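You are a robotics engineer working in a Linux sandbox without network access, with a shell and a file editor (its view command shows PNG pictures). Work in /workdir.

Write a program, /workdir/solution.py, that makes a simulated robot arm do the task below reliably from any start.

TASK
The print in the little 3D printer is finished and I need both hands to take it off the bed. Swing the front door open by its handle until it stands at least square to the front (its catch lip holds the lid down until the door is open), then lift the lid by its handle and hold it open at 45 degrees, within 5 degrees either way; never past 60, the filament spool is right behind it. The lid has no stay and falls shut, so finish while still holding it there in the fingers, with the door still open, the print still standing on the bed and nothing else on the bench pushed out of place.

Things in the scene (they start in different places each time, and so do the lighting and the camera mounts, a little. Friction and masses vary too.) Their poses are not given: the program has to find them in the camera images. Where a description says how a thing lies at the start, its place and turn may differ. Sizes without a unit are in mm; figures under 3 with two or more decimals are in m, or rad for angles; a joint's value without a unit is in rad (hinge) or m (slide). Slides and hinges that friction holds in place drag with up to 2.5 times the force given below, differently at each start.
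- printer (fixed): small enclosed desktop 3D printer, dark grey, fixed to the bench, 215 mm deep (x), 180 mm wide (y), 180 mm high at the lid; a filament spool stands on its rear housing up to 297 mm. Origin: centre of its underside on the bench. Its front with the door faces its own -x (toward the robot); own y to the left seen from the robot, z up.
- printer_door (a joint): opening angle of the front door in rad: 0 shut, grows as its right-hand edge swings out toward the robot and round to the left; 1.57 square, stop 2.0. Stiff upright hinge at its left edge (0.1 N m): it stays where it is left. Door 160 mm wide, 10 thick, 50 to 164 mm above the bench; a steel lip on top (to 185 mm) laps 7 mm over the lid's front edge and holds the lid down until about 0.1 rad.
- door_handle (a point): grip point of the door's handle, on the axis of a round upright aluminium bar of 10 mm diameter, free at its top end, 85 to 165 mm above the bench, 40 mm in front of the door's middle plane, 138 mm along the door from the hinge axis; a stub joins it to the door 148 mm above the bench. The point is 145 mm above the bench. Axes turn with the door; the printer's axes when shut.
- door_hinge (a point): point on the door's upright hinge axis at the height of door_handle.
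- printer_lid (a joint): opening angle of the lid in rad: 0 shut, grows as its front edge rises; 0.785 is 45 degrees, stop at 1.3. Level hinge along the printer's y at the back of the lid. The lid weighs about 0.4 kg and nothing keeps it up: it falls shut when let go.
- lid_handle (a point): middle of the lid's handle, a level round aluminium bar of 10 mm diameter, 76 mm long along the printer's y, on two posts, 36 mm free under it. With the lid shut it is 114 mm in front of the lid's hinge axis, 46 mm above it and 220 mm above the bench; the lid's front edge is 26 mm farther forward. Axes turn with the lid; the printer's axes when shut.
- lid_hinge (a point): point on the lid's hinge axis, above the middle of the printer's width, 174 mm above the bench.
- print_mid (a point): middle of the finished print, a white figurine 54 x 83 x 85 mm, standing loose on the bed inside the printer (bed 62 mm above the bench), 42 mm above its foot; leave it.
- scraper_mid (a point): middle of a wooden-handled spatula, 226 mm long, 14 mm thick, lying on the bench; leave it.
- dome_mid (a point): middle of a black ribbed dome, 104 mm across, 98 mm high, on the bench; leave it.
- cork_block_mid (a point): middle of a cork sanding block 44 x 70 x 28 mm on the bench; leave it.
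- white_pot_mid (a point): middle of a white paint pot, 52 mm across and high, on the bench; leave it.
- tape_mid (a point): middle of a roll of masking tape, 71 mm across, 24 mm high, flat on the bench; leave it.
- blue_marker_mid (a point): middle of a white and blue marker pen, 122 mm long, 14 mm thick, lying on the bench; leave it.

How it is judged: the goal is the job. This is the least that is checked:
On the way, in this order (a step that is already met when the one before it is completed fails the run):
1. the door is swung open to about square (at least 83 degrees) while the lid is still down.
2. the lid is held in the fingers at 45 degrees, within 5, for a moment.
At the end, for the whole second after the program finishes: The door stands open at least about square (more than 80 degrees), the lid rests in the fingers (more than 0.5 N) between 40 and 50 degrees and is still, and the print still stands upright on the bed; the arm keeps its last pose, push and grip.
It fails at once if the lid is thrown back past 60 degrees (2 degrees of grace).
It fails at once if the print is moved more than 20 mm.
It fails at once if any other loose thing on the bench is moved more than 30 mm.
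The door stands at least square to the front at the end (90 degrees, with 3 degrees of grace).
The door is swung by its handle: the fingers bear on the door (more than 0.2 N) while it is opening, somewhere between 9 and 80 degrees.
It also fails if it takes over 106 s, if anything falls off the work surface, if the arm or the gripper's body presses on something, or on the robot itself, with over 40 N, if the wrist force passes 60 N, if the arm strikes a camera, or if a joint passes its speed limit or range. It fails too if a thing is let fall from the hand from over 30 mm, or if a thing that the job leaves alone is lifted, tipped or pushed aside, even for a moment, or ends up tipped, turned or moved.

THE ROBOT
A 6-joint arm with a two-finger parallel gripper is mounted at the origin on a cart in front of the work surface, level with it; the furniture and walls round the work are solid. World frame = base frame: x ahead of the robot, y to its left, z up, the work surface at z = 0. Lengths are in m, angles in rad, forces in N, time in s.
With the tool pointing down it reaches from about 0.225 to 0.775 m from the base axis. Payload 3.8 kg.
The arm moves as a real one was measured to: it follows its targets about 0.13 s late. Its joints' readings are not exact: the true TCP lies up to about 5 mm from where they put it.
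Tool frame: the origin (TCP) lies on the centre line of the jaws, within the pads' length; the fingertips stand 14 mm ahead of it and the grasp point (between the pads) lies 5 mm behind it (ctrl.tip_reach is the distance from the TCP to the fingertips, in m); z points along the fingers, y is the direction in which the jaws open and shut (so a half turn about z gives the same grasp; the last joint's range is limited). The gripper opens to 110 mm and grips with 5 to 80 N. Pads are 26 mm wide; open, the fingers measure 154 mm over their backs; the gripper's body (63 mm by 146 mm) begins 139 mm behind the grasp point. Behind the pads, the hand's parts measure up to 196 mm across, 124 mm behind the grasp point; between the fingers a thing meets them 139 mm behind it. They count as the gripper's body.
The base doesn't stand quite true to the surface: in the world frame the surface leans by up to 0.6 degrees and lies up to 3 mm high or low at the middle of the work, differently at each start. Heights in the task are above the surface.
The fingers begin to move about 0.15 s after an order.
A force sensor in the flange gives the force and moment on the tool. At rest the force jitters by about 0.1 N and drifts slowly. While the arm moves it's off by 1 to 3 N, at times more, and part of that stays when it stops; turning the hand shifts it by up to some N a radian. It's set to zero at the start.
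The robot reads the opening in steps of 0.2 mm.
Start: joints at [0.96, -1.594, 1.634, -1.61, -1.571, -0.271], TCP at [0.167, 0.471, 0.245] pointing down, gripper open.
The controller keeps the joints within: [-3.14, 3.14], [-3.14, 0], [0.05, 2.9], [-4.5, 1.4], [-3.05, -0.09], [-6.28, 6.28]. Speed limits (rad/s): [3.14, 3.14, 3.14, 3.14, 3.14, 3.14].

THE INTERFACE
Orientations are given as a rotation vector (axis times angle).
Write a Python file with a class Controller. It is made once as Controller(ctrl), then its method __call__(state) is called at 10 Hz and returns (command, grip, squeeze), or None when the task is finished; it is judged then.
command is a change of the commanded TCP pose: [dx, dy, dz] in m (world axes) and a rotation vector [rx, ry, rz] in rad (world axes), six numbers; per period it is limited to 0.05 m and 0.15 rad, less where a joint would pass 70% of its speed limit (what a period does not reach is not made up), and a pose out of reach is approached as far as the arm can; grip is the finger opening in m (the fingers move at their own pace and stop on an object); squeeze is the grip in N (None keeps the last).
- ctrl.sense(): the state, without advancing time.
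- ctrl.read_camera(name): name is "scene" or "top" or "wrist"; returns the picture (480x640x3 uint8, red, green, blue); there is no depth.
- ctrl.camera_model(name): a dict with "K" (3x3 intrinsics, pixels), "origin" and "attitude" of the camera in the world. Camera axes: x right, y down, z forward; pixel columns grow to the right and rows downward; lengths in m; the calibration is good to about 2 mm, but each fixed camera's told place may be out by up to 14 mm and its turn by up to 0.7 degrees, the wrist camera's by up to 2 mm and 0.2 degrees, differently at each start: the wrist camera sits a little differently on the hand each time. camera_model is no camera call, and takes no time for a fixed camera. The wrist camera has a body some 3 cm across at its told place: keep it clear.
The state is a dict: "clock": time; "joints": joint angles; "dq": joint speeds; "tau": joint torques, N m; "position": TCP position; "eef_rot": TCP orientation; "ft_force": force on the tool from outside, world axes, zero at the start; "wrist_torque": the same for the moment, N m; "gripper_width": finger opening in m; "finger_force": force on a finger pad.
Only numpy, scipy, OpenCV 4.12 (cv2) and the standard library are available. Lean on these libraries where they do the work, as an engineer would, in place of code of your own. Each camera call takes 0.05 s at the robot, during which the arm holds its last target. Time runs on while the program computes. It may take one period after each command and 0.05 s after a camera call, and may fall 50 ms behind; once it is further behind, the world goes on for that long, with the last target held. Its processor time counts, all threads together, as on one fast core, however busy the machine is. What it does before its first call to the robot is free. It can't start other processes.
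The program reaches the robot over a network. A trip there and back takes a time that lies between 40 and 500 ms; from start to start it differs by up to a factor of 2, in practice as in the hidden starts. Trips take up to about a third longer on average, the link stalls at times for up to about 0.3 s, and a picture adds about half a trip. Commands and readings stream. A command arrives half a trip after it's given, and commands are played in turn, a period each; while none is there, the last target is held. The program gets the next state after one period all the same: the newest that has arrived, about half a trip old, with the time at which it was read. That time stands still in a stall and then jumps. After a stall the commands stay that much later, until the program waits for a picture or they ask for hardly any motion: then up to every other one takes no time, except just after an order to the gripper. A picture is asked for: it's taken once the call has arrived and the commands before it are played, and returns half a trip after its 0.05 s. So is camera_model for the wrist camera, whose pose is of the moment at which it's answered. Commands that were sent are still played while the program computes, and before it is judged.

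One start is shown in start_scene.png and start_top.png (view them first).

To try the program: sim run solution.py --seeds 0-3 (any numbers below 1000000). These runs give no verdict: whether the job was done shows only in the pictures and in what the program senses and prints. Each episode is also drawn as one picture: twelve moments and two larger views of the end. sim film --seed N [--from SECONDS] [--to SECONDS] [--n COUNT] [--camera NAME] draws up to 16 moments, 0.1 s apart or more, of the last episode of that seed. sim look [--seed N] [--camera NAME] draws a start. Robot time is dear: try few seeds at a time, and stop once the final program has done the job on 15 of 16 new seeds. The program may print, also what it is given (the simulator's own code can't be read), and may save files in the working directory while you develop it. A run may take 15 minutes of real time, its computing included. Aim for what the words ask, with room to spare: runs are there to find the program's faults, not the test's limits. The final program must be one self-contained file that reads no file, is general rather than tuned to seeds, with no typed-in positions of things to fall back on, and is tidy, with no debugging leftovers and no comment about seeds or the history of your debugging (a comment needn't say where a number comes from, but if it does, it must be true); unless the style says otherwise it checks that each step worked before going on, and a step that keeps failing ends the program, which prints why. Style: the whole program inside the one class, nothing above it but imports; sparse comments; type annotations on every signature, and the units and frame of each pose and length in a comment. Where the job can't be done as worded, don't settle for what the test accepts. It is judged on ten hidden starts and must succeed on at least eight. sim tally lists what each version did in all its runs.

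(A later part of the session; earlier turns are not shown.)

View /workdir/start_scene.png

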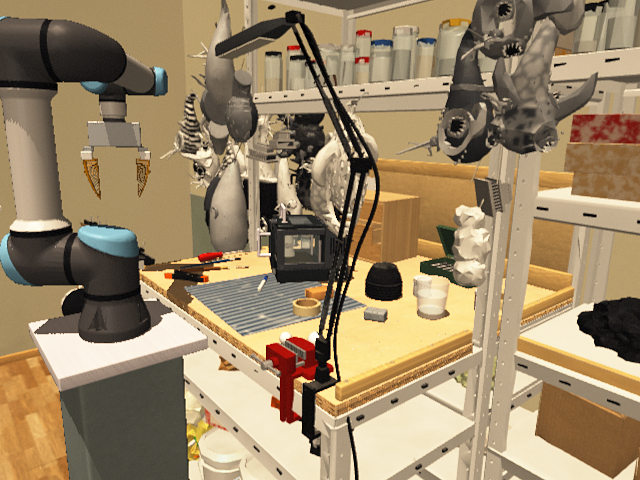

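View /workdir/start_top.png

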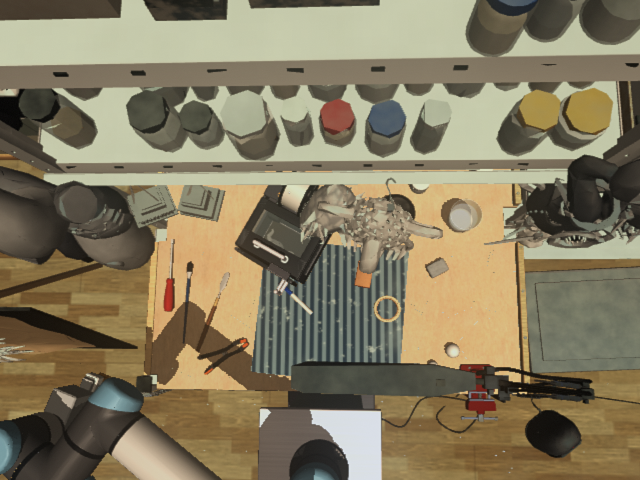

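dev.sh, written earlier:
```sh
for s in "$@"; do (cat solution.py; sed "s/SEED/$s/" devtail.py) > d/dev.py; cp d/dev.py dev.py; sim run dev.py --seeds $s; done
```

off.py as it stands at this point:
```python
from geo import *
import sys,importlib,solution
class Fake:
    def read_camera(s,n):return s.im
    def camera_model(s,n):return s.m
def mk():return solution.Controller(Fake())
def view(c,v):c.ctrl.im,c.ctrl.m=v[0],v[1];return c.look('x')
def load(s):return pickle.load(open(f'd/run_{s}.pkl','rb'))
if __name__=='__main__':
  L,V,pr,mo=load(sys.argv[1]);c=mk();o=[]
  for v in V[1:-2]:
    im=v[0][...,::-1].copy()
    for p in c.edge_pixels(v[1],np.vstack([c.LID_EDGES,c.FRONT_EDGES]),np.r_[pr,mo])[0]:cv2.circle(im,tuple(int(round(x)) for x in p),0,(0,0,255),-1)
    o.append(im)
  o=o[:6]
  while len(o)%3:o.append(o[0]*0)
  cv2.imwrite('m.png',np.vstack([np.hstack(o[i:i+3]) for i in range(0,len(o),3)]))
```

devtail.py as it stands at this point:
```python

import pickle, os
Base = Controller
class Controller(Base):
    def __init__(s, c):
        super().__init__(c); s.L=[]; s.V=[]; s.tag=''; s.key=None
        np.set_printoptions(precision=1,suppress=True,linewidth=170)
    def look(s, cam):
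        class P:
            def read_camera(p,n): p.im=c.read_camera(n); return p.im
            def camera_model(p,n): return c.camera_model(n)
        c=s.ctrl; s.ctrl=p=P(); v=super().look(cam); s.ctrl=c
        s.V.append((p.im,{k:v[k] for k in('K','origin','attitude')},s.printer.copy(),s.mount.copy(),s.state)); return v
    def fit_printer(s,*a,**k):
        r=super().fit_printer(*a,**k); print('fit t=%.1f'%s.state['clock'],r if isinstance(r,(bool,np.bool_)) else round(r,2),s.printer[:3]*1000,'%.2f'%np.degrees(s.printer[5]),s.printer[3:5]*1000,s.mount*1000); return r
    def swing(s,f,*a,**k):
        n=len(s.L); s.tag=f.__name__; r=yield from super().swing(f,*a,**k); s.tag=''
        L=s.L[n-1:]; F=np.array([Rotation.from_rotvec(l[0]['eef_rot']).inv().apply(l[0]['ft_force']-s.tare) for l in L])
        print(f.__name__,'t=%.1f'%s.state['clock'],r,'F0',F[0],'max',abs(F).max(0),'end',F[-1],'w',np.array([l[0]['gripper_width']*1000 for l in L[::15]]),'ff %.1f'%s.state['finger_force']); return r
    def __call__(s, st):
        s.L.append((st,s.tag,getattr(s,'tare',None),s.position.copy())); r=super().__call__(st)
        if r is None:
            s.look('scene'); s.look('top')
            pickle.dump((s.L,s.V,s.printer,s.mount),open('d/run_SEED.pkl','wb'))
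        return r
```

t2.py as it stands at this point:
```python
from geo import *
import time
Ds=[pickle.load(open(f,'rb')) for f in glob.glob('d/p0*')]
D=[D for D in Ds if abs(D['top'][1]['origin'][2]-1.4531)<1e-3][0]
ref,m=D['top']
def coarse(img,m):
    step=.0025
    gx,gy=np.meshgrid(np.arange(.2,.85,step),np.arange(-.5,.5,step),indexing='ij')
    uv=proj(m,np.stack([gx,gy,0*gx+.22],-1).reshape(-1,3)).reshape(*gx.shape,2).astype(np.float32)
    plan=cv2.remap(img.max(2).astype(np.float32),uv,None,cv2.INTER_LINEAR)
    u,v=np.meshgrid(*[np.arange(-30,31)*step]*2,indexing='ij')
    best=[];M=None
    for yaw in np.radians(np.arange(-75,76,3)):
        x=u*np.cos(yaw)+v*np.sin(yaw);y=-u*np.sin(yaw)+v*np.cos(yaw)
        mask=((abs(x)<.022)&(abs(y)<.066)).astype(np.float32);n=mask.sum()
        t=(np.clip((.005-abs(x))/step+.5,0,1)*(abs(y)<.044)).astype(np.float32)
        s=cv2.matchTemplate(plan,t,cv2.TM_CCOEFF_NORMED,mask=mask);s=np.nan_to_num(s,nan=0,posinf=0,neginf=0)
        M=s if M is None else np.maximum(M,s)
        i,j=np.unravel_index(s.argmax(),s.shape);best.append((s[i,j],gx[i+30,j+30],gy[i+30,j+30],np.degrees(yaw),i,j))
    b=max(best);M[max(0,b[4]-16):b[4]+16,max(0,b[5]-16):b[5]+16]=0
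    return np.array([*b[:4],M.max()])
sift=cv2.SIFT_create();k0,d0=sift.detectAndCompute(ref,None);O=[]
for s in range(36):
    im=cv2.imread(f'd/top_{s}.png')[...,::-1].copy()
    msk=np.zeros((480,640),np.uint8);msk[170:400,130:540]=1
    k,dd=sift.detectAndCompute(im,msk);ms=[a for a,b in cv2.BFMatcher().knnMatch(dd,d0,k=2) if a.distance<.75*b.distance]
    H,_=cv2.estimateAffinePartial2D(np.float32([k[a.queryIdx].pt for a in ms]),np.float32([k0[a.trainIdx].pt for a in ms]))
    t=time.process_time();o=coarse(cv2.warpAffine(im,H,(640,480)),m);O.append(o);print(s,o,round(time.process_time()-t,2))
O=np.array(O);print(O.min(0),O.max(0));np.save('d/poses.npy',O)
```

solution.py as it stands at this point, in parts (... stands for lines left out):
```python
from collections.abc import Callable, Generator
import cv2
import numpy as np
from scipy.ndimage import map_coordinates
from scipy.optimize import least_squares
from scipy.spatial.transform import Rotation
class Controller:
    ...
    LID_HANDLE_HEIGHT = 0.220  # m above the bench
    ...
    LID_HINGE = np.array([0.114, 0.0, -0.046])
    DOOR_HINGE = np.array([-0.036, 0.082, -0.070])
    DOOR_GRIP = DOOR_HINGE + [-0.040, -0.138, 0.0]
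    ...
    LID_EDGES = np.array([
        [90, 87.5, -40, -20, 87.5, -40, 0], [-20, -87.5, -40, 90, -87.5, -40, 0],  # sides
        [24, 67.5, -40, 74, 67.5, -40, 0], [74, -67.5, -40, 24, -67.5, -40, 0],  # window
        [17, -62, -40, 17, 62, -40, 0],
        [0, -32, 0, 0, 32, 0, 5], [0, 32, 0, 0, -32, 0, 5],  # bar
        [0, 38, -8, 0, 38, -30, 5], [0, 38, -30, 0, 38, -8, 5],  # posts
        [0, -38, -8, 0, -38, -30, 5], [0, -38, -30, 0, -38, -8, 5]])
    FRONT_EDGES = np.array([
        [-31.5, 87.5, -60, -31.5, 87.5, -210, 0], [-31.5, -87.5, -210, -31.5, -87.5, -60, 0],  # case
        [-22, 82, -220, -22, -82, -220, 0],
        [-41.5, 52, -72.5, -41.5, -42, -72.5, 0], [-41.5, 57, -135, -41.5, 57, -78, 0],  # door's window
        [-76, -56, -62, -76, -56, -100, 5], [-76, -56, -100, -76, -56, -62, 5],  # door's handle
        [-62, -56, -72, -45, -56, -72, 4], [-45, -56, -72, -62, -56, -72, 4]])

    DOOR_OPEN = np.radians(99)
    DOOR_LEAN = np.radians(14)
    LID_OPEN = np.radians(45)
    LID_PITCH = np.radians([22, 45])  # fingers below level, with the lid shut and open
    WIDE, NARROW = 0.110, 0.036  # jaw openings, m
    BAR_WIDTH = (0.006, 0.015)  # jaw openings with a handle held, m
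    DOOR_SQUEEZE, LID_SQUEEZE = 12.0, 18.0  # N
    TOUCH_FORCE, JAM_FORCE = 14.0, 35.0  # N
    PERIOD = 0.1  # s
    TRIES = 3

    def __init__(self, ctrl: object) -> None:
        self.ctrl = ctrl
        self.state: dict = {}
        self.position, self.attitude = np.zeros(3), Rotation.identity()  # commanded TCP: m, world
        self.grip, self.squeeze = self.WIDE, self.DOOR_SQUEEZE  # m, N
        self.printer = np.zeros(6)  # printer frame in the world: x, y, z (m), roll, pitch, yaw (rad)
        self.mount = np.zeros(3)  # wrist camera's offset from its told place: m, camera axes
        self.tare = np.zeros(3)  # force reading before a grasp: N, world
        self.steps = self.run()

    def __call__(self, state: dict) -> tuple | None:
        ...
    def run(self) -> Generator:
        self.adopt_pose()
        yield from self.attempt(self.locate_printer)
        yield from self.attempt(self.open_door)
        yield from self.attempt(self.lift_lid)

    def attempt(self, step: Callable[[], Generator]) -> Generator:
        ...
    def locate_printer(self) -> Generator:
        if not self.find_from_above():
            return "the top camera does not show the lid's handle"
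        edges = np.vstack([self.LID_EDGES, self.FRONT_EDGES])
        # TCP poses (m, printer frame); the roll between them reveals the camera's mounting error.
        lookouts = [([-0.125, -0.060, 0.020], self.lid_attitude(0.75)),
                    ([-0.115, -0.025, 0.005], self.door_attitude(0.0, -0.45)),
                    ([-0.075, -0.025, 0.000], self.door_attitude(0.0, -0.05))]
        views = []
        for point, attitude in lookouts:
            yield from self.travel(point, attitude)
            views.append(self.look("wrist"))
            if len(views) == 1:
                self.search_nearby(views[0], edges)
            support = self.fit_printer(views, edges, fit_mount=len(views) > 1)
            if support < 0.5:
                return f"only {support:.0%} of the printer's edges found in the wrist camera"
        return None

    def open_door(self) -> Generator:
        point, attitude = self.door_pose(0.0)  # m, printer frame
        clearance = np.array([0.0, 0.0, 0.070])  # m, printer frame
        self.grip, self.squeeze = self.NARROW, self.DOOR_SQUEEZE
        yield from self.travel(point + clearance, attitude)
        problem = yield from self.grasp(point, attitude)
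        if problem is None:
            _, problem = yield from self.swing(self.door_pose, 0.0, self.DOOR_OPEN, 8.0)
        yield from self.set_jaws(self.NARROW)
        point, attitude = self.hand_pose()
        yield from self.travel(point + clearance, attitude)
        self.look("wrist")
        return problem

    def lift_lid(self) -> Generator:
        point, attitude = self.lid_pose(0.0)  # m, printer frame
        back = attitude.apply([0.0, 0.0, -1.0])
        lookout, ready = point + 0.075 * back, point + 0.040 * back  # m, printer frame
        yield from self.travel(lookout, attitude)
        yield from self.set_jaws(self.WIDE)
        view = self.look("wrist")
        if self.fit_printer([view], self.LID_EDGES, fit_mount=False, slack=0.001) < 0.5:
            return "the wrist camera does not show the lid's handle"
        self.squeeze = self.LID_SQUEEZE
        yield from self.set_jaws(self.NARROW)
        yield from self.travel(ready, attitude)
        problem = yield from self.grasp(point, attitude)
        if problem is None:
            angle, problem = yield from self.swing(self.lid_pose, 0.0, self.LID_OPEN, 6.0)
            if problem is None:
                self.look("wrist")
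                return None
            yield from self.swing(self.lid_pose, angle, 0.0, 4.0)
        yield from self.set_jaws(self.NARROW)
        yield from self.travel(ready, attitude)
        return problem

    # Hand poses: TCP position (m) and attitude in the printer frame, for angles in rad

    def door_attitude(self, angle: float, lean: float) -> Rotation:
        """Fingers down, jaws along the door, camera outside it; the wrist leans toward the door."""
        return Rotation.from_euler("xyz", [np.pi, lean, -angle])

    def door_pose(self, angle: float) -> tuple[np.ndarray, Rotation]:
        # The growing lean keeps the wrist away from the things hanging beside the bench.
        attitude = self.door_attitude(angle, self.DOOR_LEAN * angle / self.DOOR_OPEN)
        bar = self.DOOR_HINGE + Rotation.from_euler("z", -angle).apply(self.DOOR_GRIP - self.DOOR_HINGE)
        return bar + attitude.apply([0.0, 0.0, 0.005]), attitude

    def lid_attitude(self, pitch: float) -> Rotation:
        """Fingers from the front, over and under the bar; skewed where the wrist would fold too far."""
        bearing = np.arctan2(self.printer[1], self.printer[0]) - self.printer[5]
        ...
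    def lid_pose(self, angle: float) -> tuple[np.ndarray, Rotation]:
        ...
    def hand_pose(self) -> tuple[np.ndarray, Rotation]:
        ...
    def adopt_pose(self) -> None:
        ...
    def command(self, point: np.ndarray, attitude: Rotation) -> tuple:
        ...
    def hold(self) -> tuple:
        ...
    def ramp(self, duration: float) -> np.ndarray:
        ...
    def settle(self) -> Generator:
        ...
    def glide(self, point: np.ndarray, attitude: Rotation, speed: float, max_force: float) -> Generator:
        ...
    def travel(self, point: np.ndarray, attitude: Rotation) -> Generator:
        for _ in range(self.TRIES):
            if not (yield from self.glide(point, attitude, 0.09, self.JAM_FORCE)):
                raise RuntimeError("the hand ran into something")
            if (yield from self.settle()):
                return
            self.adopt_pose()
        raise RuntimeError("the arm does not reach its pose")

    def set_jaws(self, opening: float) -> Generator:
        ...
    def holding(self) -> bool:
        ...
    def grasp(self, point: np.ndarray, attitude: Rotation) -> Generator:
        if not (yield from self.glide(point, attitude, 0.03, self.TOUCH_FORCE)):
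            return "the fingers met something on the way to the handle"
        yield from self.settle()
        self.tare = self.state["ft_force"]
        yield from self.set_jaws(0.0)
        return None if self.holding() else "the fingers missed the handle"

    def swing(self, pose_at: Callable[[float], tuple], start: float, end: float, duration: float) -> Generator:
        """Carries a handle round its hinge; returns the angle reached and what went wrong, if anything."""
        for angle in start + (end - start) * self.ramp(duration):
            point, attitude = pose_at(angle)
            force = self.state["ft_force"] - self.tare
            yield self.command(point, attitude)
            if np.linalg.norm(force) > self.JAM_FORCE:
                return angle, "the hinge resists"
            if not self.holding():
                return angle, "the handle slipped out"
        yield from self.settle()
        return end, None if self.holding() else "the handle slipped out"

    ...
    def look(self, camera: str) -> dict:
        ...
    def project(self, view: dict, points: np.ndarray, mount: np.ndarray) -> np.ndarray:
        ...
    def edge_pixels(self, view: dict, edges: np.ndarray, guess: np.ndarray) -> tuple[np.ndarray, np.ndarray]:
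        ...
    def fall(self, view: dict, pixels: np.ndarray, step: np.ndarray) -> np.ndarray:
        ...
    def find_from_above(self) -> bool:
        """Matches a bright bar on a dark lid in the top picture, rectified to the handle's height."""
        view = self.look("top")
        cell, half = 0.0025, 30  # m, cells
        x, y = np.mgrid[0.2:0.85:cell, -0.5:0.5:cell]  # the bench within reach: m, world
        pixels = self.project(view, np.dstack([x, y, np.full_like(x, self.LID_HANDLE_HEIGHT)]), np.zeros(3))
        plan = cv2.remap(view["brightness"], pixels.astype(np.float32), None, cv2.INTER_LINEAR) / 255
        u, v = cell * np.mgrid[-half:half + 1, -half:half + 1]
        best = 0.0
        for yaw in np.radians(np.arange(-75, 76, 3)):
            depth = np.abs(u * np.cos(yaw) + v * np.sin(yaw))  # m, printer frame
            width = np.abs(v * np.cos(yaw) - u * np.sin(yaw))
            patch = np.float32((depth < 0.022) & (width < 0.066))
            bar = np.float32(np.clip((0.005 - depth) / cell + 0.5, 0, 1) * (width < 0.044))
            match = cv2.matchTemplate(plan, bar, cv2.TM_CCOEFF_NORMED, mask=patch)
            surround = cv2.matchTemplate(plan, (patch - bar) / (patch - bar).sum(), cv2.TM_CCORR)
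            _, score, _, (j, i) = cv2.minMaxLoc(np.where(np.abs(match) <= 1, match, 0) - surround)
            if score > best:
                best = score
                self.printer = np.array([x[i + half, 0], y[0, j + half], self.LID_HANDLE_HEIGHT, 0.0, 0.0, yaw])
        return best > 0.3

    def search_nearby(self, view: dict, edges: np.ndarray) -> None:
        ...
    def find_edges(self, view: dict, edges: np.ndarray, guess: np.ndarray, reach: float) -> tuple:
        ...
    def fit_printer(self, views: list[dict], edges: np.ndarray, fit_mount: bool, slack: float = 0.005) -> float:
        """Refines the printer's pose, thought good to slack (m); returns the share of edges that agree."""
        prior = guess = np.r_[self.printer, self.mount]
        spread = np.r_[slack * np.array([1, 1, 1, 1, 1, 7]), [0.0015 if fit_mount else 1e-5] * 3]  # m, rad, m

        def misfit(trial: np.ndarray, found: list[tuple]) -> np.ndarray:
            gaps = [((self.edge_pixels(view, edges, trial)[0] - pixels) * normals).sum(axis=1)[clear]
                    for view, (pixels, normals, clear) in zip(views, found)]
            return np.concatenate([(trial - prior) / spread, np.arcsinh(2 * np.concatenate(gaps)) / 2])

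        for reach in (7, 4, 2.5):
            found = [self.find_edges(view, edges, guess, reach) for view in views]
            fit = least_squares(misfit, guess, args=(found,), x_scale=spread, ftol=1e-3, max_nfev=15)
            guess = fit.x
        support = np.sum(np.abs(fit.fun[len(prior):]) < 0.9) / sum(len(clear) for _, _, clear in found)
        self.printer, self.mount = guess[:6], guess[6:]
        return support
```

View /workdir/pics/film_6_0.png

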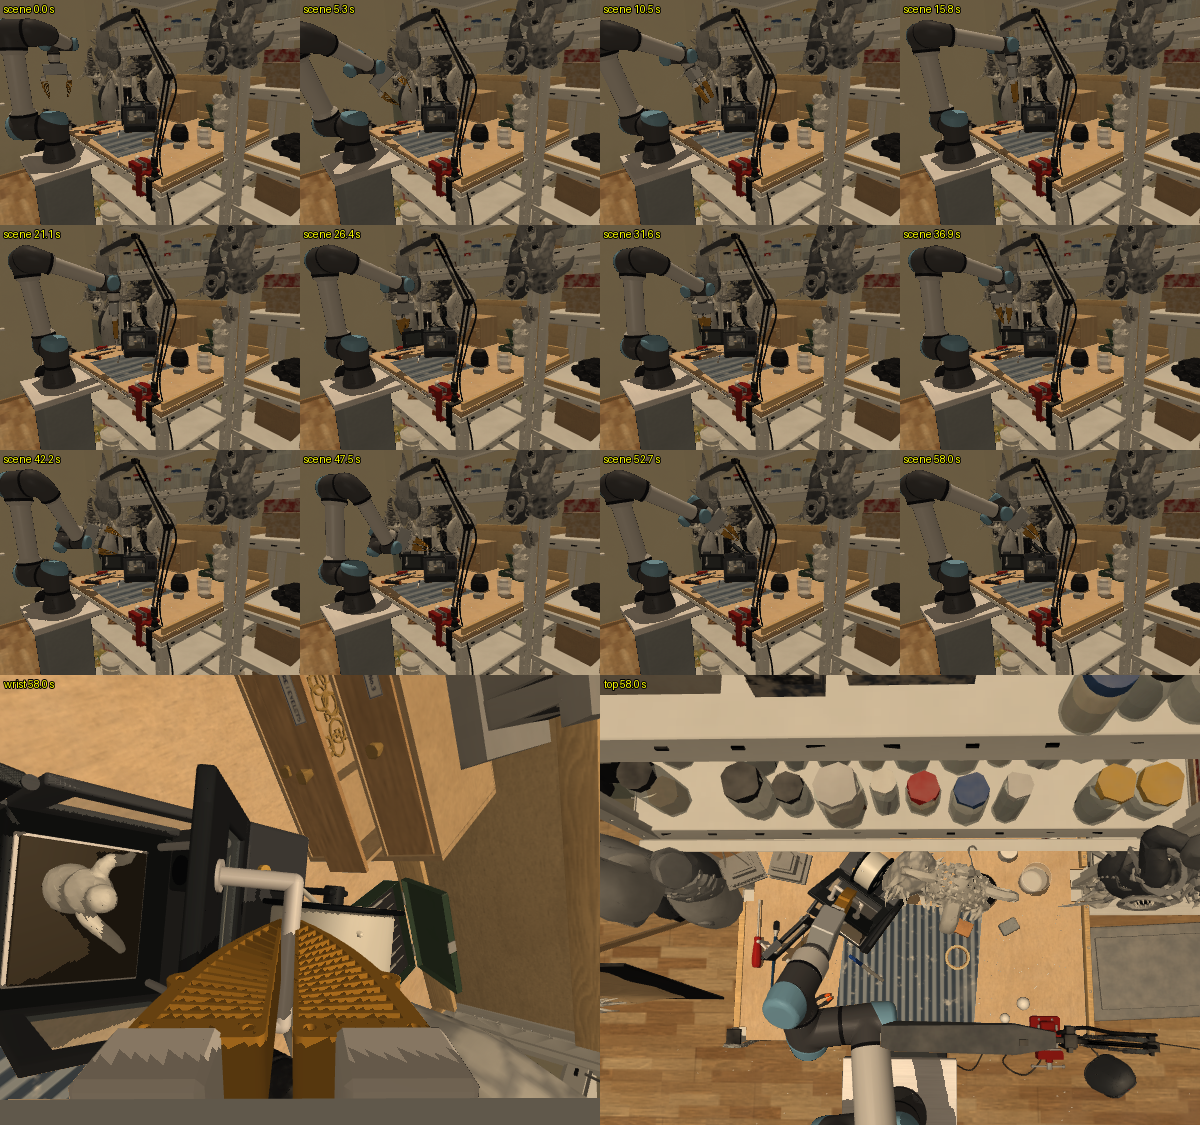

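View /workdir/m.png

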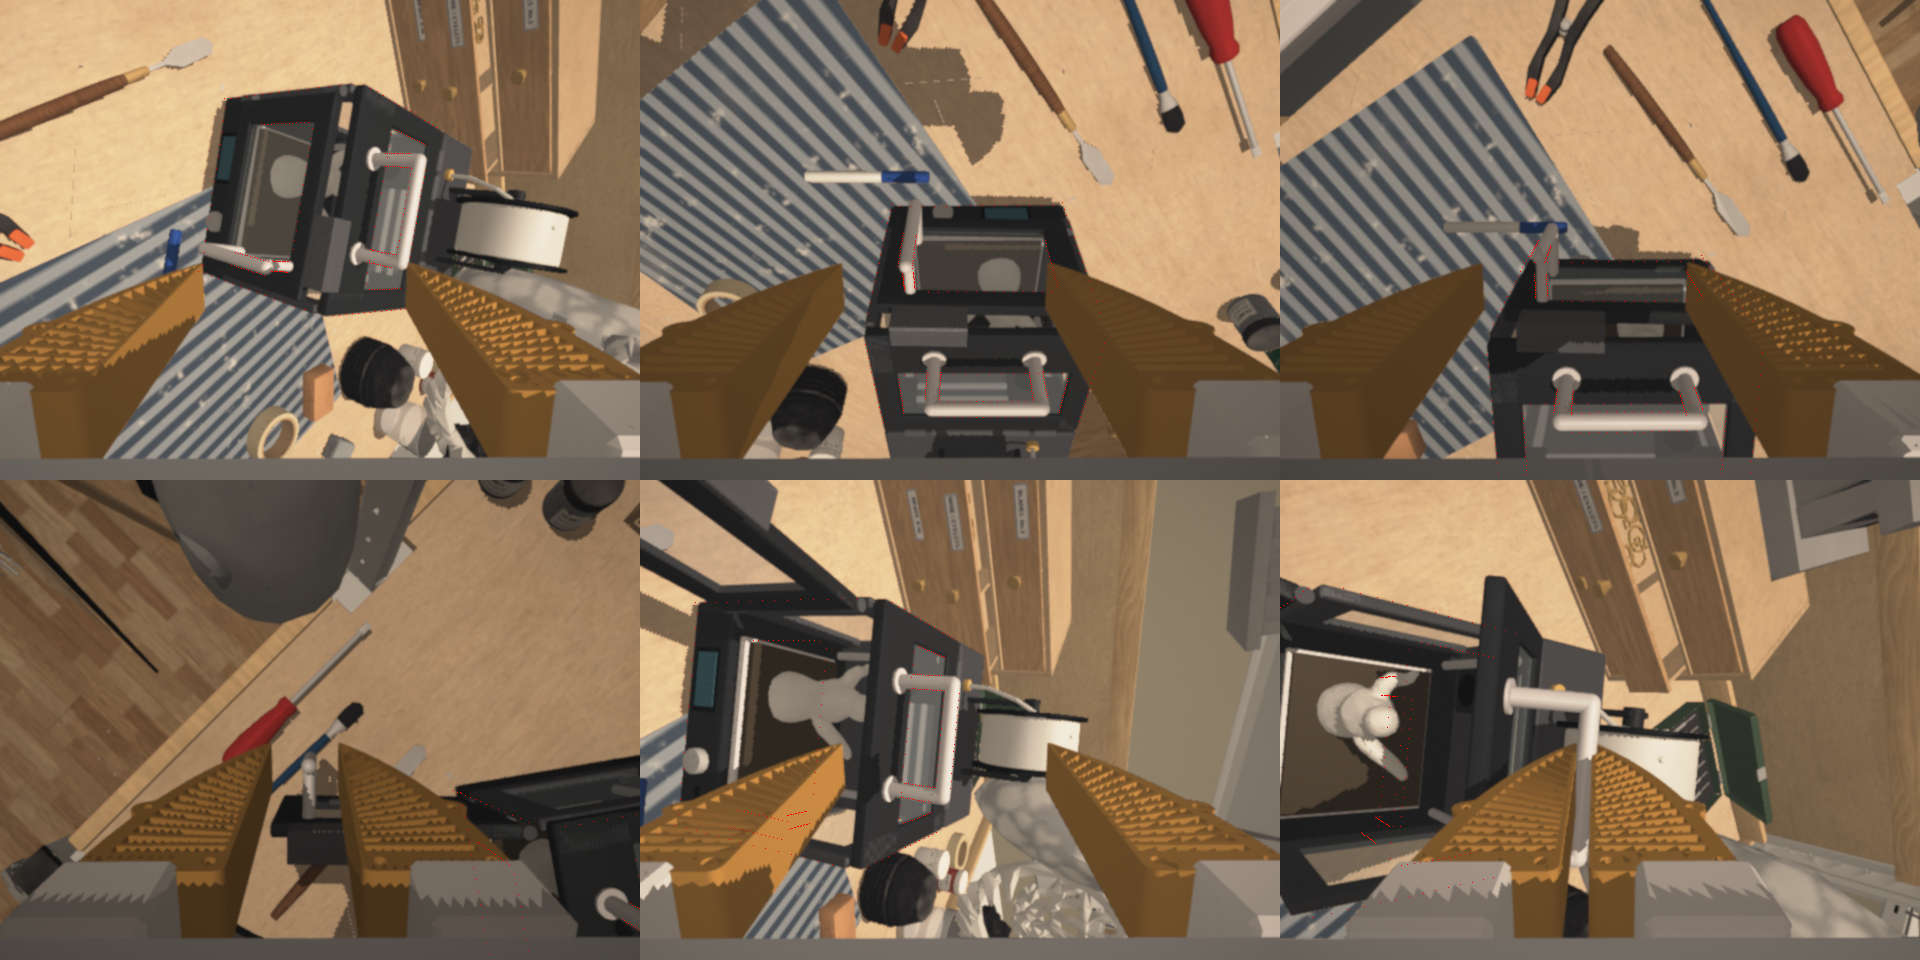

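```bash
cd /workdir; python3 - <<'E'
s=open('solution.py').read()
def between(a,b,new):
    global s
    i=s.index(a);j=s.index(b,i) if b else len(s);s=s[:i]+new+s[j:]
def rep(a,b):
    global s
    assert a in s,a
    s=s.replace(a,b)
between("    FRONT_EDGES =","    DOOR_OPEN =",'''    CASE_EDGES = np.array([
        [-31.5, 87.5, -60, -31.5, 87.5, -210, 0], [-31.5, -87.5, -210, -31.5, -87.5, -60, 0],  # corners
        [-22, 82, -220, -22, -82, -220, 0]])  # foot
    DOOR_EDGES = np.array([
        [-41.5, 52, -72.5, -41.5, -42, -72.5, 0], [-41.5, 57, -135, -41.5, 57, -78, 0],  # window
        [-76, -56, -62, -76, -56, -100, 5], [-76, -56, -100, -76, -56, -62, 5],  # bar
        [-62, -56, -72, -45, -56, -72, 4], [-45, -56, -72, -62, -56, -72, 4]])  # stub
    DOOR_RAILS = np.array([  # a negative radius makes a dark rod
        [-36, 55, -64, -36, -70, -64, -8], [-36, -70, -64, -36, 55, -64, -8],
        [-36, 55, -162, -36, -70, -162, -8], [-36, -70, -162, -36, 55, -162, -8]])

''')
rep("    DOOR_OPEN = np.radians(99)\n","    DOOR_OPEN, DOOR_ENOUGH = np.radians([99, 92])\n")
rep("    LID_OPEN = np.radians(45)\n","    LID_OPEN, LID_TOLERANCE = np.radians([45, 4])\n")
rep("(0.006, 0.015)","(0.004, 0.015)")
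rep("[self.LID_EDGES, self.FRONT_EDGES]","[self.LID_EDGES, self.CASE_EDGES, self.DOOR_EDGES]")
rep("([-0.125, -0.060, 0.020], self.lid_attitude(0.75))","self.overview_pose()")
rep("        self.steps =","        self.door_angle = self.lid_angle = 0.0  # as last seen, rad\n        self.steps =")
rep("self.attempt(self.lift_lid)\n",'''self.attempt(self.lift_lid)
        print(f"Door open at {np.degrees(self.door_angle):.0f} deg, lid held at {np.degrees(self.lid_angle):.1f} deg")
''')
between("    def open_door","    # Hand poses",'''    def open_door(self) -> Generator:
        point, attitude = self.door_pose(self.door_angle)  # m, printer frame
        clearance = np.array([0.0, 0.0, 0.070])  # m, printer frame
        self.grip, self.squeeze = self.NARROW, self.DOOR_SQUEEZE
        yield from self.travel(point + clearance, attitude)
        problem = yield from self.grasp(point, attitude)
        if problem is None:
            _, problem = yield from self.swing(self.door_pose, self.door_angle, self.DOOR_OPEN, 7.0)
        yield from self.set_jaws(self.NARROW)
        point, attitude = self.hand_pose()
        yield from self.travel(point + clearance, attitude)
        self.grip = self.WIDE
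        yield from self.travel(*self.overview_pose())
        edges = np.vstack([self.DOOR_EDGES, self.DOOR_RAILS])
        self.door_angle = self.measure_angle(self.look("wrist"), edges, self.DOOR_HINGE, np.array([0, 0, -1]), 2.0)
        if self.door_angle < self.DOOR_ENOUGH:
            return problem or f"the door stands at only {np.degrees(self.door_angle):.0f} deg"
        return None

    def lift_lid(self) -> Generator:
        point, attitude = self.lid_pose(0.0)  # m, printer frame
        lookout, ready = point - np.outer([0.075, 0.040], attitude.apply([0, 0, 1]))  # m, printer frame
        self.grip, self.squeeze = self.WIDE, self.LID_SQUEEZE
        yield from self.travel(lookout, attitude)
        if self.fit_printer([self.look("wrist")], self.LID_EDGES, fit_mount=False, slack=0.001) < self.MIN_SUPPORT:
            return "the wrist camera does not show the shut lid"
        self.grip = self.NARROW
        yield from self.travel(ready, attitude)
        problem = yield from self.grasp(point, attitude)
        if problem is None:
            angle, problem = yield from self.swing(self.lid_pose, 0.0, self.LID_OPEN, 5.0)
            problem = problem or self.check_lid()
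            if problem is None:
                return None
            yield from self.swing(self.lid_pose, angle, 0.0, 3.0, guarded=False)
        yield from self.set_jaws(self.NARROW)
        yield from self.travel(ready, attitude)
        return problem

    def check_lid(self) -> str | None:
        view = self.look("wrist")
        self.lid_angle = self.measure_angle(view, self.LID_EDGES, self.LID_HINGE, np.array([0, 1, 0]), 1.3)
        if abs(self.lid_angle - self.LID_OPEN) > self.LID_TOLERANCE:
            return f"the lid stands at {np.degrees(self.lid_angle):.0f} deg"
        return None

''')
rep("    def door_attitude(",'''    def overview_pose(self) -> tuple[np.ndarray, Rotation]:
        return np.array([-0.125, -0.060, 0.020]), self.lid_attitude(0.75)

    def door_attitude(''')
rep("support < 0.5","support < self.MIN_SUPPORT")
rep("    PERIOD =","    MIN_SUPPORT = 0.4  # share of the edges that a fit must explain\n    PERIOD =")
rep("        if not (yield from self.glide(point, attitude, 0.03","        yield from self.set_jaws(self.NARROW)\n        if not (yield from self.glide(point, attitude, 0.03")
between("    def swing(","        yield from self.settle()\n        return end",'''    def swing(self, pose_at: Callable[[float], tuple], start: float, end: float, duration: float,
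              guarded: bool = True) -> Generator:
        """Carries a handle round its hinge; returns the angle reached and what went wrong, if anything."""
        for angle in start + (end - start) * self.ramp(duration):
            yield self.command(*pose_at(angle))
            if guarded and np.linalg.norm(self.state["ft_force"] - self.tare) > self.JAM_FORCE:
                return angle, "the hinge resists"
            if guarded and not self.holding():
                return angle, "the handle slipped out"
''')
rep("        self.printer, self.mount = guess[:6], guess[6:]\n","        if support >= self.MIN_SUPPORT:\n            self.printer, self.mount = guess[:6], guess[6:]\n")
s+='''
    def measure_angle(self, view: dict, edges: np.ndarray, hinge: np.ndarray, axis: np.ndarray, stop: float) -> float:
        """The angle (rad) about a hinge (m, printer frame) at which a part's edges stand out most."""
        angles = np.arange(0.0, stop, np.radians(0.5))
        scores = []
        for angle in angles:
            ends = hinge + Rotation.from_rotvec(angle * axis).apply(edges[:, :6].reshape(-1, 3) / 1000 - hinge)
            turned = np.c_[1000 * ends.reshape(-1, 6), edges[:, 6]]
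            pixels, normals = self.edge_pixels(view, turned, np.r_[self.printer, self.mount])
            scores.append(np.clip(self.fall(view, pixels, 3 * normals), -60, 60).mean())
        return angles[np.argmax(scores)]
'''
open('solution.py','w').write(s)
E
sed -i 's/c.FRONT_EDGES/c.CASE_EDGES,c.DOOR_EDGES/' off.py
sed -i "s/^        s.L.append((st/        if not s.L: s.S0=(s.ctrl.read_camera('scene'),s.ctrl.camera_model('scene')); pickle.dump(s.S0,open('d\/scene_SEED.pkl','wb'))\n&/" devtail.py
cat > kin.py <<'E'
from off import *
np.set_printoptions(precision=2)
def seg(P,a,b):
    t=np.clip((P-a)@(b-a)/((b-a)@(b-a)),0,1);return np.linalg.norm(P-a-t[:,None]*(b-a),axis=1).min()
def box(P,lo,hi):return np.linalg.norm(np.maximum(0,np.maximum(lo-P,P-hi)),axis=1).min()
G=np.r_[np.mgrid[-.032:.032:3j,-.073:.073:7j,-.22:-.144:4j].reshape(3,-1).T,np.mgrid[-.02:.02:2j,-.098:.098:5j,-.144:-.12:2j].reshape(3,-1).T,[[-.09,0,-.207]]]
for x,y,yaw in [(.47,.22,-40),(.47,.22,-16),(.6,.05,-40),(.6,.05,-16),(.5,.06,-40),(.5,.06,-16),(.57,.2,-40),(.47,.12,-16),(.47,.12,-40)]:
    c=mk();c.printer=np.array([x,y,.22,0,0,np.radians(yaw)]);T=fks(Q0)[-1]@TOOL;c.position,c.attitude=T[:3,3],R.from_matrix(T[:3,:3])
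    up=lambda p:(p[0]+[0,0,.07],p[1]);l=c.lid_pose(0)
    W=[c.overview_pose(),(np.array([-.115,-.025,.005]),c.door_attitude(0,-.45)),(np.array([-.075,-.025,0]),c.door_attitude(0,-.05)),up(c.door_pose(0))]+[c.door_pose(a) for a in np.linspace(0,c.DOOR_OPEN,4)]+[up(c.door_pose(c.DOOR_OPEN)),c.overview_pose(),(l[0]-.075*l[1].apply([0,0,1]),l[1]),l,c.lid_pose(.4),c.lid_pose(.785)]
    q=Q0;Q=[];M=[]
    for p,r in W:
        p0,r0=c.hand_pose()
        for t in np.linspace(0,1,7)[1:]:
            c.command(p0+t*(p-p0),R.from_rotvec(t*(r*r0.inv()).as_rotvec())*r0);q=ik(c.position,c.attitude,q);Q.append(q);F=fks(q);o=[f[:3,3] for f in F];n=F[0][:3,2]
            g=c.position+c.attitude.apply(G);wr=np.r_[np.linspace(o[2],o[3],5),np.linspace(o[3]-.02*F[3][:3,2],o[4],5),np.linspace(o[4]-.02*F[5][:3,2],o[5],5)];fa=np.linspace(o[1],o[2],20)
            M.append([min(seg(g,o[1],o[2]),seg(g,o[2],o[3]))-.042,seg(wr,o[0]+.138*n,o[1]+.138*n)-.1,box(np.r_[wr,fa],np.array([.265,-.3,.625]),np.array([.335,.01,.7]))-.045,box(wr,np.array([.62,-1,.47]),np.array([1,.4,.6]))-.045,seg(wr,np.array([.56,.37,.42]),np.array([.575,.36,.63]))-.11,g[:,2].min()-.185])
    Q=np.array(Q);M=np.array(M);print(x,y,yaw,'q3max %.2f q4min %.2f q5min %.2f'%(Q[:,2].max(),Q[:,3].min(),Q[:,4].min()),'self,upper,lamp,shelf,fig,door',(M.min(0)*1000).round(),M.argmin(0)//6)
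E
python3 kin.py
```

```text
0.47 0.22 -40 q3max 2.36 q4min -3.36 q5min -2.66 self,upper,lamp,shelf,fig,door [ 33. 163.  48. 183.  59. -13.] [11 11  3  8  8 11]
0.47 0.22 -16 q3max 2.55 q4min -3.67 q5min -2.37 self,upper,lamp,shelf,fig,door [ 36. 105.  39. 193. 123. -13.] [10 10  3  4  8 11]
0.6 0.05 -40 q3max 2.37 q4min -3.61 q5min -2.35 self,upper,lamp,shelf,fig,door [ 37. 160.  21.  56.  33. -13.] [10 10  2  8  8 11]
0.6 0.05 -16 q3max 2.54 q4min -3.76 q5min -1.90 self,upper,lamp,shelf,fig,door [ 55. 107.  24.  63. 102. -13.] [10 10  3  4  8 11]
0.5 0.06 -40 q3max 2.54 q4min -3.64 q5min -2.44 self,upper,lamp,shelf,fig,door [ 35. 106.  34. 154.  77. -13.] [10 10  2  8  8 11]
0.5 0.06 -16 q3max 2.72 q4min -3.78 q5min -1.99 self,upper,lamp,shelf,fig,door [ 51.  47.  37. 163. 158. -13.] [10 10  3  4  8 11]
0.57 0.2 -40 q3max 2.25 q4min -3.49 q5min -2.50 self,upper,lamp,shelf,fig,door [ 34. 191.  28.  85. -43. -13.] [10 10  3  8  8 11]
0.47 0.12 -16 q3max 2.66 q4min -3.73 q5min -2.27 self,upper,lamp,shelf,fig,door [ 39.  64.  38. 193. 150. -13.] [10 10  2  3  8 11]
0.47 0.12 -40 q3max 2.54 q4min -3.58 q5min -2.53 self,upper,lamp,shelf,fig,door [ 33. 109.  35. 183.  70. -13.] [10 10  2  8  8 11]
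```

```bash
cd /workdir; for s in $(seq 36 110); do f=$(sim look --seed $s --camera top | awk '{print $2}'); cp $f d/top_$s.png; done
cat > t7.py <<'E'
from off import *
src=open('solution.py').read().replace("return best > 0.3","return best");ns={};exec(src,ns)
ref,m=load(0)[1][0][:2];sift=cv2.SIFT_create();k0,d0=sift.detectAndCompute(ref,None);O=[]
for s in range(111):
    im=cv2.imread(f'd/top_{s}.png')[...,::-1].copy();msk=np.zeros((480,640),np.uint8);msk[170:400,130:540]=1
    k,dd=sift.detectAndCompute(im,msk);ms=[a for a,b in cv2.BFMatcher().knnMatch(dd,d0,k=2) if a.distance<.75*b.distance]
    H,_=cv2.estimateAffinePartial2D(np.float32([k[a.queryIdx].pt for a in ms]),np.float32([k0[a.trainIdx].pt for a in ms]));im=cv2.warpAffine(im,H,(640,480))
    c=ns['Controller'](Fake());view(c,(im,m));b=c.find_from_above();p=c.printer.copy()
    cv2.circle(im,tuple(proj(m,p[:3]).astype(int).tolist()),24,(60,60,60),-1);b2=c.find_from_above()
    e=p[:3]+R.from_euler('z',p[5]).apply(c.door_pose(c.DOOR_OPEN)[0]);O.append([s,b,b2,p[0],p[1],np.degrees(p[5]),e[0],e[1]])
O=np.array(O);np.set_printoptions(precision=3);print(O.min(0),O.max(0));print(O[np.argsort(O[:,1]-O[:,2])[:5]]);print(O[np.argsort(-O[:,6]-O[:,7]*.7)[:4]]);print(O[np.argsort(O[:,6]+O[:,7]*.7)[:3]])
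E
python3 t7.py; bash dev.sh 17
```

```text
[  0.      0.448   0.221   0.483   0.055 -42.      0.377   0.253] [110.      0.752   0.552   0.595   0.208 -12.      0.534   0.419]
[[ 18.      0.624   0.552   0.56    0.165 -30.      0.489   0.373]
 [ 79.      0.621   0.535   0.545   0.17  -24.      0.452   0.369]
 [ 99.      0.599   0.513   0.557   0.157 -21.      0.454   0.352]
 [ 97.      0.635   0.53    0.557   0.11  -24.      0.465   0.309]
 [107.      0.632   0.527   0.53    0.155 -21.      0.427   0.349]]
[[ 40.      0.591   0.442   0.552   0.188 -36.      0.503   0.402]
 [ 23.      0.752   0.545   0.538   0.193 -36.      0.488   0.407]
 [ 85.      0.659   0.469   0.545   0.145 -42.      0.518   0.363]
 [ 95.      0.573   0.404   0.54    0.162 -39.      0.502   0.379]]
[[ 54.      0.579   0.271   0.525   0.065 -18.      0.412   0.253]
 [ 16.      0.631   0.309   0.518   0.1   -18.      0.404   0.288]
 [ 50.      0.629   0.462   0.505   0.152 -15.      0.382   0.335]]
seed 17: ran (51.24 s, 1.08 s of it while the program computed)
  peaks (forces smoothed over 0.04 s; joint_speed as a share of its limit): {'wrist_N': 9.52, 'joint_speed': 0.44}
  printed:
    fit t=7.6 0.76 [587.2  69.9 223.8] -33.00 [ 7.2 -0.7] [ 0. -0.  0.]
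    fit t=12.6 0.71 [588.   69.1 224.6] -32.99 [11.2 -1.8] [ 1.3 -0.1  0.2]
    fit t=15.1 0.62 [588.6  68.  223.3] -32.98 [14.5 -2.6] [1.1 0.  2. ]
    door_pose t=29.2 (np.float64(1.7278759594743862), None) F0 [ 0.8 -3.2  0.9] max [4.1 9.9 4.4] end [-1.4 -7.   0.6] w [7.7 7.7 7.7 7.7 7.7 7.7] ff 12.0
    fit t=36.8 0.8 [588.   68.6 223.5] -32.42 [15.  -2.3] [1.1 0.  2. ]
    lid_pose t=47.8 (np.float64(0.7853981633974483), None) F0 [-0.  -0.5  0.7] max [2.6 3.4 2. ] end [-1.7  2.2 -0.3] w [7.5 7.5 7.5 7.5] ff 18.0
    Door open at 101 deg, lid held at 44.0 deg
seed 17 drawn, picture: /workdir/pics/film_7_17.png
1 run
```

```bash
cd /workdir; sed -i 's/e\[0\],e\[1\]\])/e[0],e[1],*c.printer[[0,1,5]]])/; s/for s in range(111)/for s in (eval(sys.argv[1]))/' t7.py; python3 t7.py "[18,79,99,97,107,17,30,25]"
```

View /workdir/pics/film_7_17.png

```text
[ 17.      0.529   0.3     0.53    0.062 -33.      0.427   0.274   0.415   0.06   -0.209] [107.      0.635   0.552   0.595   0.17  -18.      0.534   0.373   0.623   0.203   1.309]
[[ 18.      0.624   0.552   0.56    0.165 -30.      0.489   0.373   0.623   0.19    0.995]
 [ 79.      0.621   0.535   0.545   0.17  -24.      0.452   0.369   0.605   0.203   1.152]
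 [ 99.      0.599   0.513   0.557   0.157 -21.      0.454   0.352   0.613   0.195   1.204]
 [ 97.      0.635   0.53    0.557   0.11  -24.      0.465   0.309   0.613   0.145   1.152]
 [107.      0.632   0.527   0.53    0.155 -21.      0.427   0.349   0.585   0.19    1.204]]
[[ 18.      0.624   0.552   0.56    0.165 -30.      0.489   0.373   0.623   0.19    0.995]
 [ 17.      0.529   0.3     0.595   0.062 -33.      0.534   0.274   0.415   0.06   -0.209]
 [ 79.      0.621   0.535   0.545   0.17  -24.      0.452   0.369   0.605   0.203   1.152]
 [ 99.      0.599   0.513   0.557   0.157 -21.      0.454   0.352   0.613   0.195   1.204]]
[[ 30.      0.63    0.369   0.568   0.093 -18.      0.454   0.281   0.615   0.138   1.309]
 [107.      0.632   0.527   0.53    0.155 -21.      0.427   0.349   0.585   0.19    1.204]
 [ 25.      0.574   0.456   0.56    0.118 -21.      0.457   0.312   0.615   0.155   1.204]]
```

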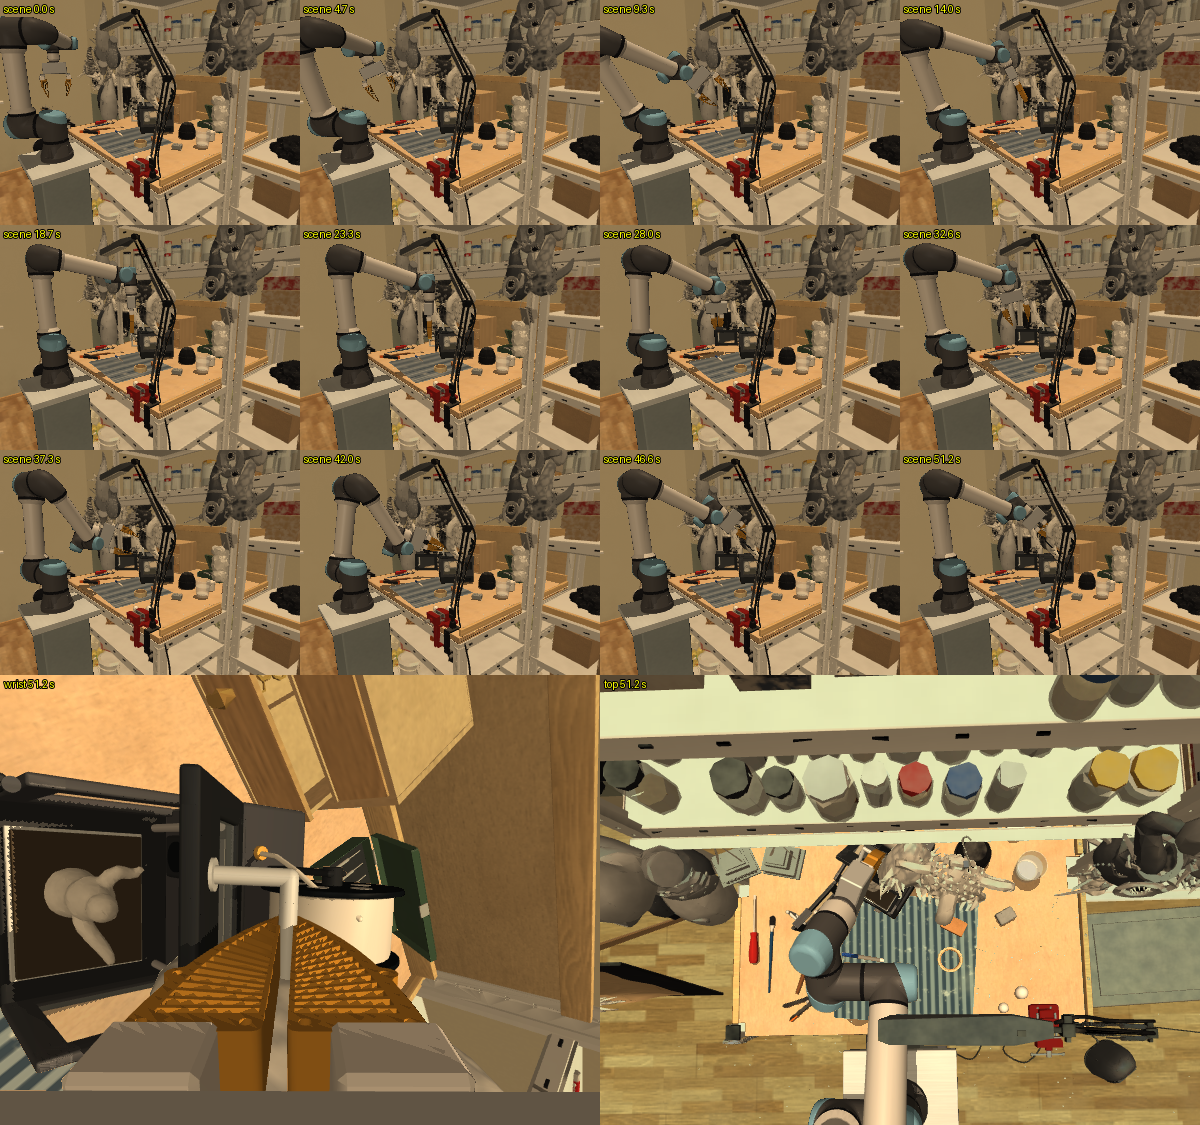

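```bash
cd /workdir; python3 - <<'E'
s=open('solution.py').read()
i=s.index("            depth = np.abs(u");j=s.index("            if score > best")
s=s[:i]+'''            depth = u * np.cos(yaw) + v * np.sin(yaw)  # m, printer frame
            width = np.abs(v * np.cos(yaw) - u * np.sin(yaw))  # m, printer frame
            bar = np.float32(np.clip((0.005 - np.abs(depth)) / cell + 0.5, 0, 1) * (width < 0.044))
            patch = np.float32((np.abs(depth) < 0.022) & (width < 0.066))
            lid = np.float32((depth > -0.030) & (depth < 0.060) & (width < 0.080)) - bar
            match = cv2.matchTemplate(plan, bar, cv2.TM_CCOEFF_NORMED, mask=patch)
            lid_brightness = cv2.matchTemplate(plan, lid / lid.sum(), cv2.TM_CCORR)
            _, score, _, (j, i) = cv2.minMaxLoc(np.where(np.abs(match) <= 1, match, 0) - lid_brightness)
'''+s[j:]
s=s.replace("0.0025, 30 ","0.0025, 40 ").replace("best > 0.3","best > 0.25")
open('solution.py','w').write(s)
E
sed -i 's/best > 0.3/best > 0.25/' t7.py; python3 t7.py "range(111)"; bash dev.sh 40 11 54
```

```text
[  0.      0.422   0.16    0.483   0.055 -42.      0.377   0.253   0.34   -0.005  -1.204] [110.      0.688   0.381   0.595   0.205 -12.      0.534   0.416   0.627   0.23    1.309]
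[[ 93.      0.477   0.341   0.578   0.177 -24.      0.485   0.377   0.625   0.12   -0.367]
 [ 92.      0.422   0.275   0.57    0.103 -24.      0.477   0.302   0.385   0.032  -0.681]
 [ 71.      0.549   0.381   0.528   0.193 -12.      0.395   0.368   0.583   0.152  -0.209]
 [ 17.      0.488   0.299   0.595   0.062 -33.      0.534   0.274   0.415   0.06   -0.209]
 [102.      0.469   0.263   0.565   0.115 -21.      0.462   0.309   0.4     0.05   -0.733]]
[[ 40.      0.554   0.255   0.552   0.188 -39.      0.514   0.404   0.41    0.022  -0.995]
 [ 85.      0.628   0.343   0.542   0.142 -42.      0.516   0.361   0.398   0.037  -0.419]
 [ 95.      0.549   0.307   0.54    0.162 -39.      0.502   0.379   0.395   0.07   -0.681]
 [ 23.      0.674   0.352   0.535   0.188 -36.      0.486   0.402   0.6     0.208   0.995]]
[[ 54.      0.576   0.273   0.525   0.065 -18.      0.412   0.253   0.4     0.035  -0.419]
 [ 16.      0.612   0.177   0.518   0.1   -18.      0.404   0.288   0.417   0.07   -0.576]
 [ 50.      0.585   0.297   0.505   0.152 -15.      0.382   0.335   0.568   0.11   -0.209]]
seed 40: ran (50.98 s, 0.86 s of it while the program computed)
  peaks (forces smoothed over 0.04 s; joint_speed as a share of its limit): {'wrist_N': 7.12, 'joint_speed': 0.46}
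  printed:
    fit t=6.3 0.71 [542.5 188.7 219.5] -37.58 [-11.1   2.1] [0. 0. 0.]
    fit t=11.1 0.7 [545.2 188.9 220.5] -37.20 [-10.    3.3] [ 2.3 -1.2  0.3]
    fit t=13.7 0.61 [545.1 189.  220.6] -37.12 [-9.8  3.5] [ 2.3 -1.3  0.1]
    door_pose t=28.0 (np.float64(1.7278759594743862), None) F0 [ 0.7 -3.5  1.8] max [3.7 5.7 5.2] end [ 1.9 -4.9 -4.4] w [7.7 7.7 7.7 7.7 7.7 7.7] ff 12.0
    fit t=36.0 0.8 [546.4 188.2 220.7] -36.58 [-9.4  3.9] [ 2.3 -1.3  0.1]
    lid_pose t=47.2 (np.float64(0.7853981633974483), None) F0 [-0.9 -3.4  2.5] max [3.3 3.6 3.4] end [-2.4  1.3 -0.5] w [8.5 8.4 8.4 8.4] ff 18.3
    Door open at 101 deg, lid held at 44.5 deg
seed 40 drawn, picture: /workdir/pics/film_8_40.png
1 run
seed 11: ran (56.88 s, 0.78 s of it while the program computed)
  peaks (forces smoothed over 0.04 s; joint_speed as a share of its limit): {'wrist_N': 9.17, 'joint_speed': 0.48}
  printed:
    fit t=6.0 0.8 [469.7 207.6 217. ] -32.61 [-4.5 -6.3] [ 0.  0. -0.]
    fit t=11.2 0.79 [471.  209.7 216.3] -32.37 [-4.3 -6.1] [-0.1 -2.5  0.2]
    fit t=14.3 0.66 [471.1 209.4 216.1] -32.35 [-1.2 -6.3] [-0.1 -2.5  0.4]
    door_pose t=31.7 (np.float64(1.7278759594743862), None) F0 [ 0.2 -3.7  1.6] max [8.3 5.8 5. ] end [ 7.8 -5.  -4.7] w [7.7 7.7 7.7 7.7 7.7 7.7 7.7] ff 12.0
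    fit t=40.5 0.89 [472.  208.7 216.2] -31.68 [-0.8 -6. ] [-0.1 -2.5  0.4]
    lid_pose t=52.4 (np.float64(0.7853981633974483), None) F0 [-0.4 -4.1  2.5] max [4.9 4.1 3.7] end [-4.9 -0.6 -0.7] w [8.4 8.4 8.4 8.4] ff 18.2
    Door open at 102 deg, lid held at 44.5 deg
seed 11 drawn, picture: /workdir/pics/film_9_11.png
1 run
seed 54: ran (53.59 s, 0.78 s of it while the program computed)
  peaks (forces smoothed over 0.04 s; joint_speed as a share of its limit): {'wrist_N': 7.98, 'joint_speed': 0.5}
  printed:
    fit t=7.8 0.79 [519.4  73.7 220.4] -17.83 [6.9 3.1] [-0. -0. -0.]
    fit t=13.1 0.74 [520.9  72.8 221.3] -17.97 [7.6 2.8] [1.8 0.3 0.3]
    fit t=15.8 0.67 [521.8  72.1 220. ] -18.00 [8.6 3.2] [1.6 0.2 2.1]
    door_pose t=30.2 (np.float64(1.7278759594743862), None) F0 [ 2.1 -5.6  1.1] max [6.5 6.6 6.8] end [6.  6.1 0.9] w [7.7 7.7 7.7 7.7 7.7 7.7] ff 12.0
    fit t=38.5 0.64 [521.5  73.1 220.5] -17.56 [8.8 3.4] [1.6 0.2 2.1]
    lid_pose t=49.8 (np.float64(0.7853981633974483), None) F0 [ 0.3 -2.9  1. ] max [0.9 4.  3.6] end [-0.1  2.8 -1.6] w [7.3 7.3 7.3 7.3] ff 18.0
    Door open at 102 deg, lid held at 45.0 deg
seed 54 drawn, picture: /workdir/pics/film_10_54.png
1 run
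```

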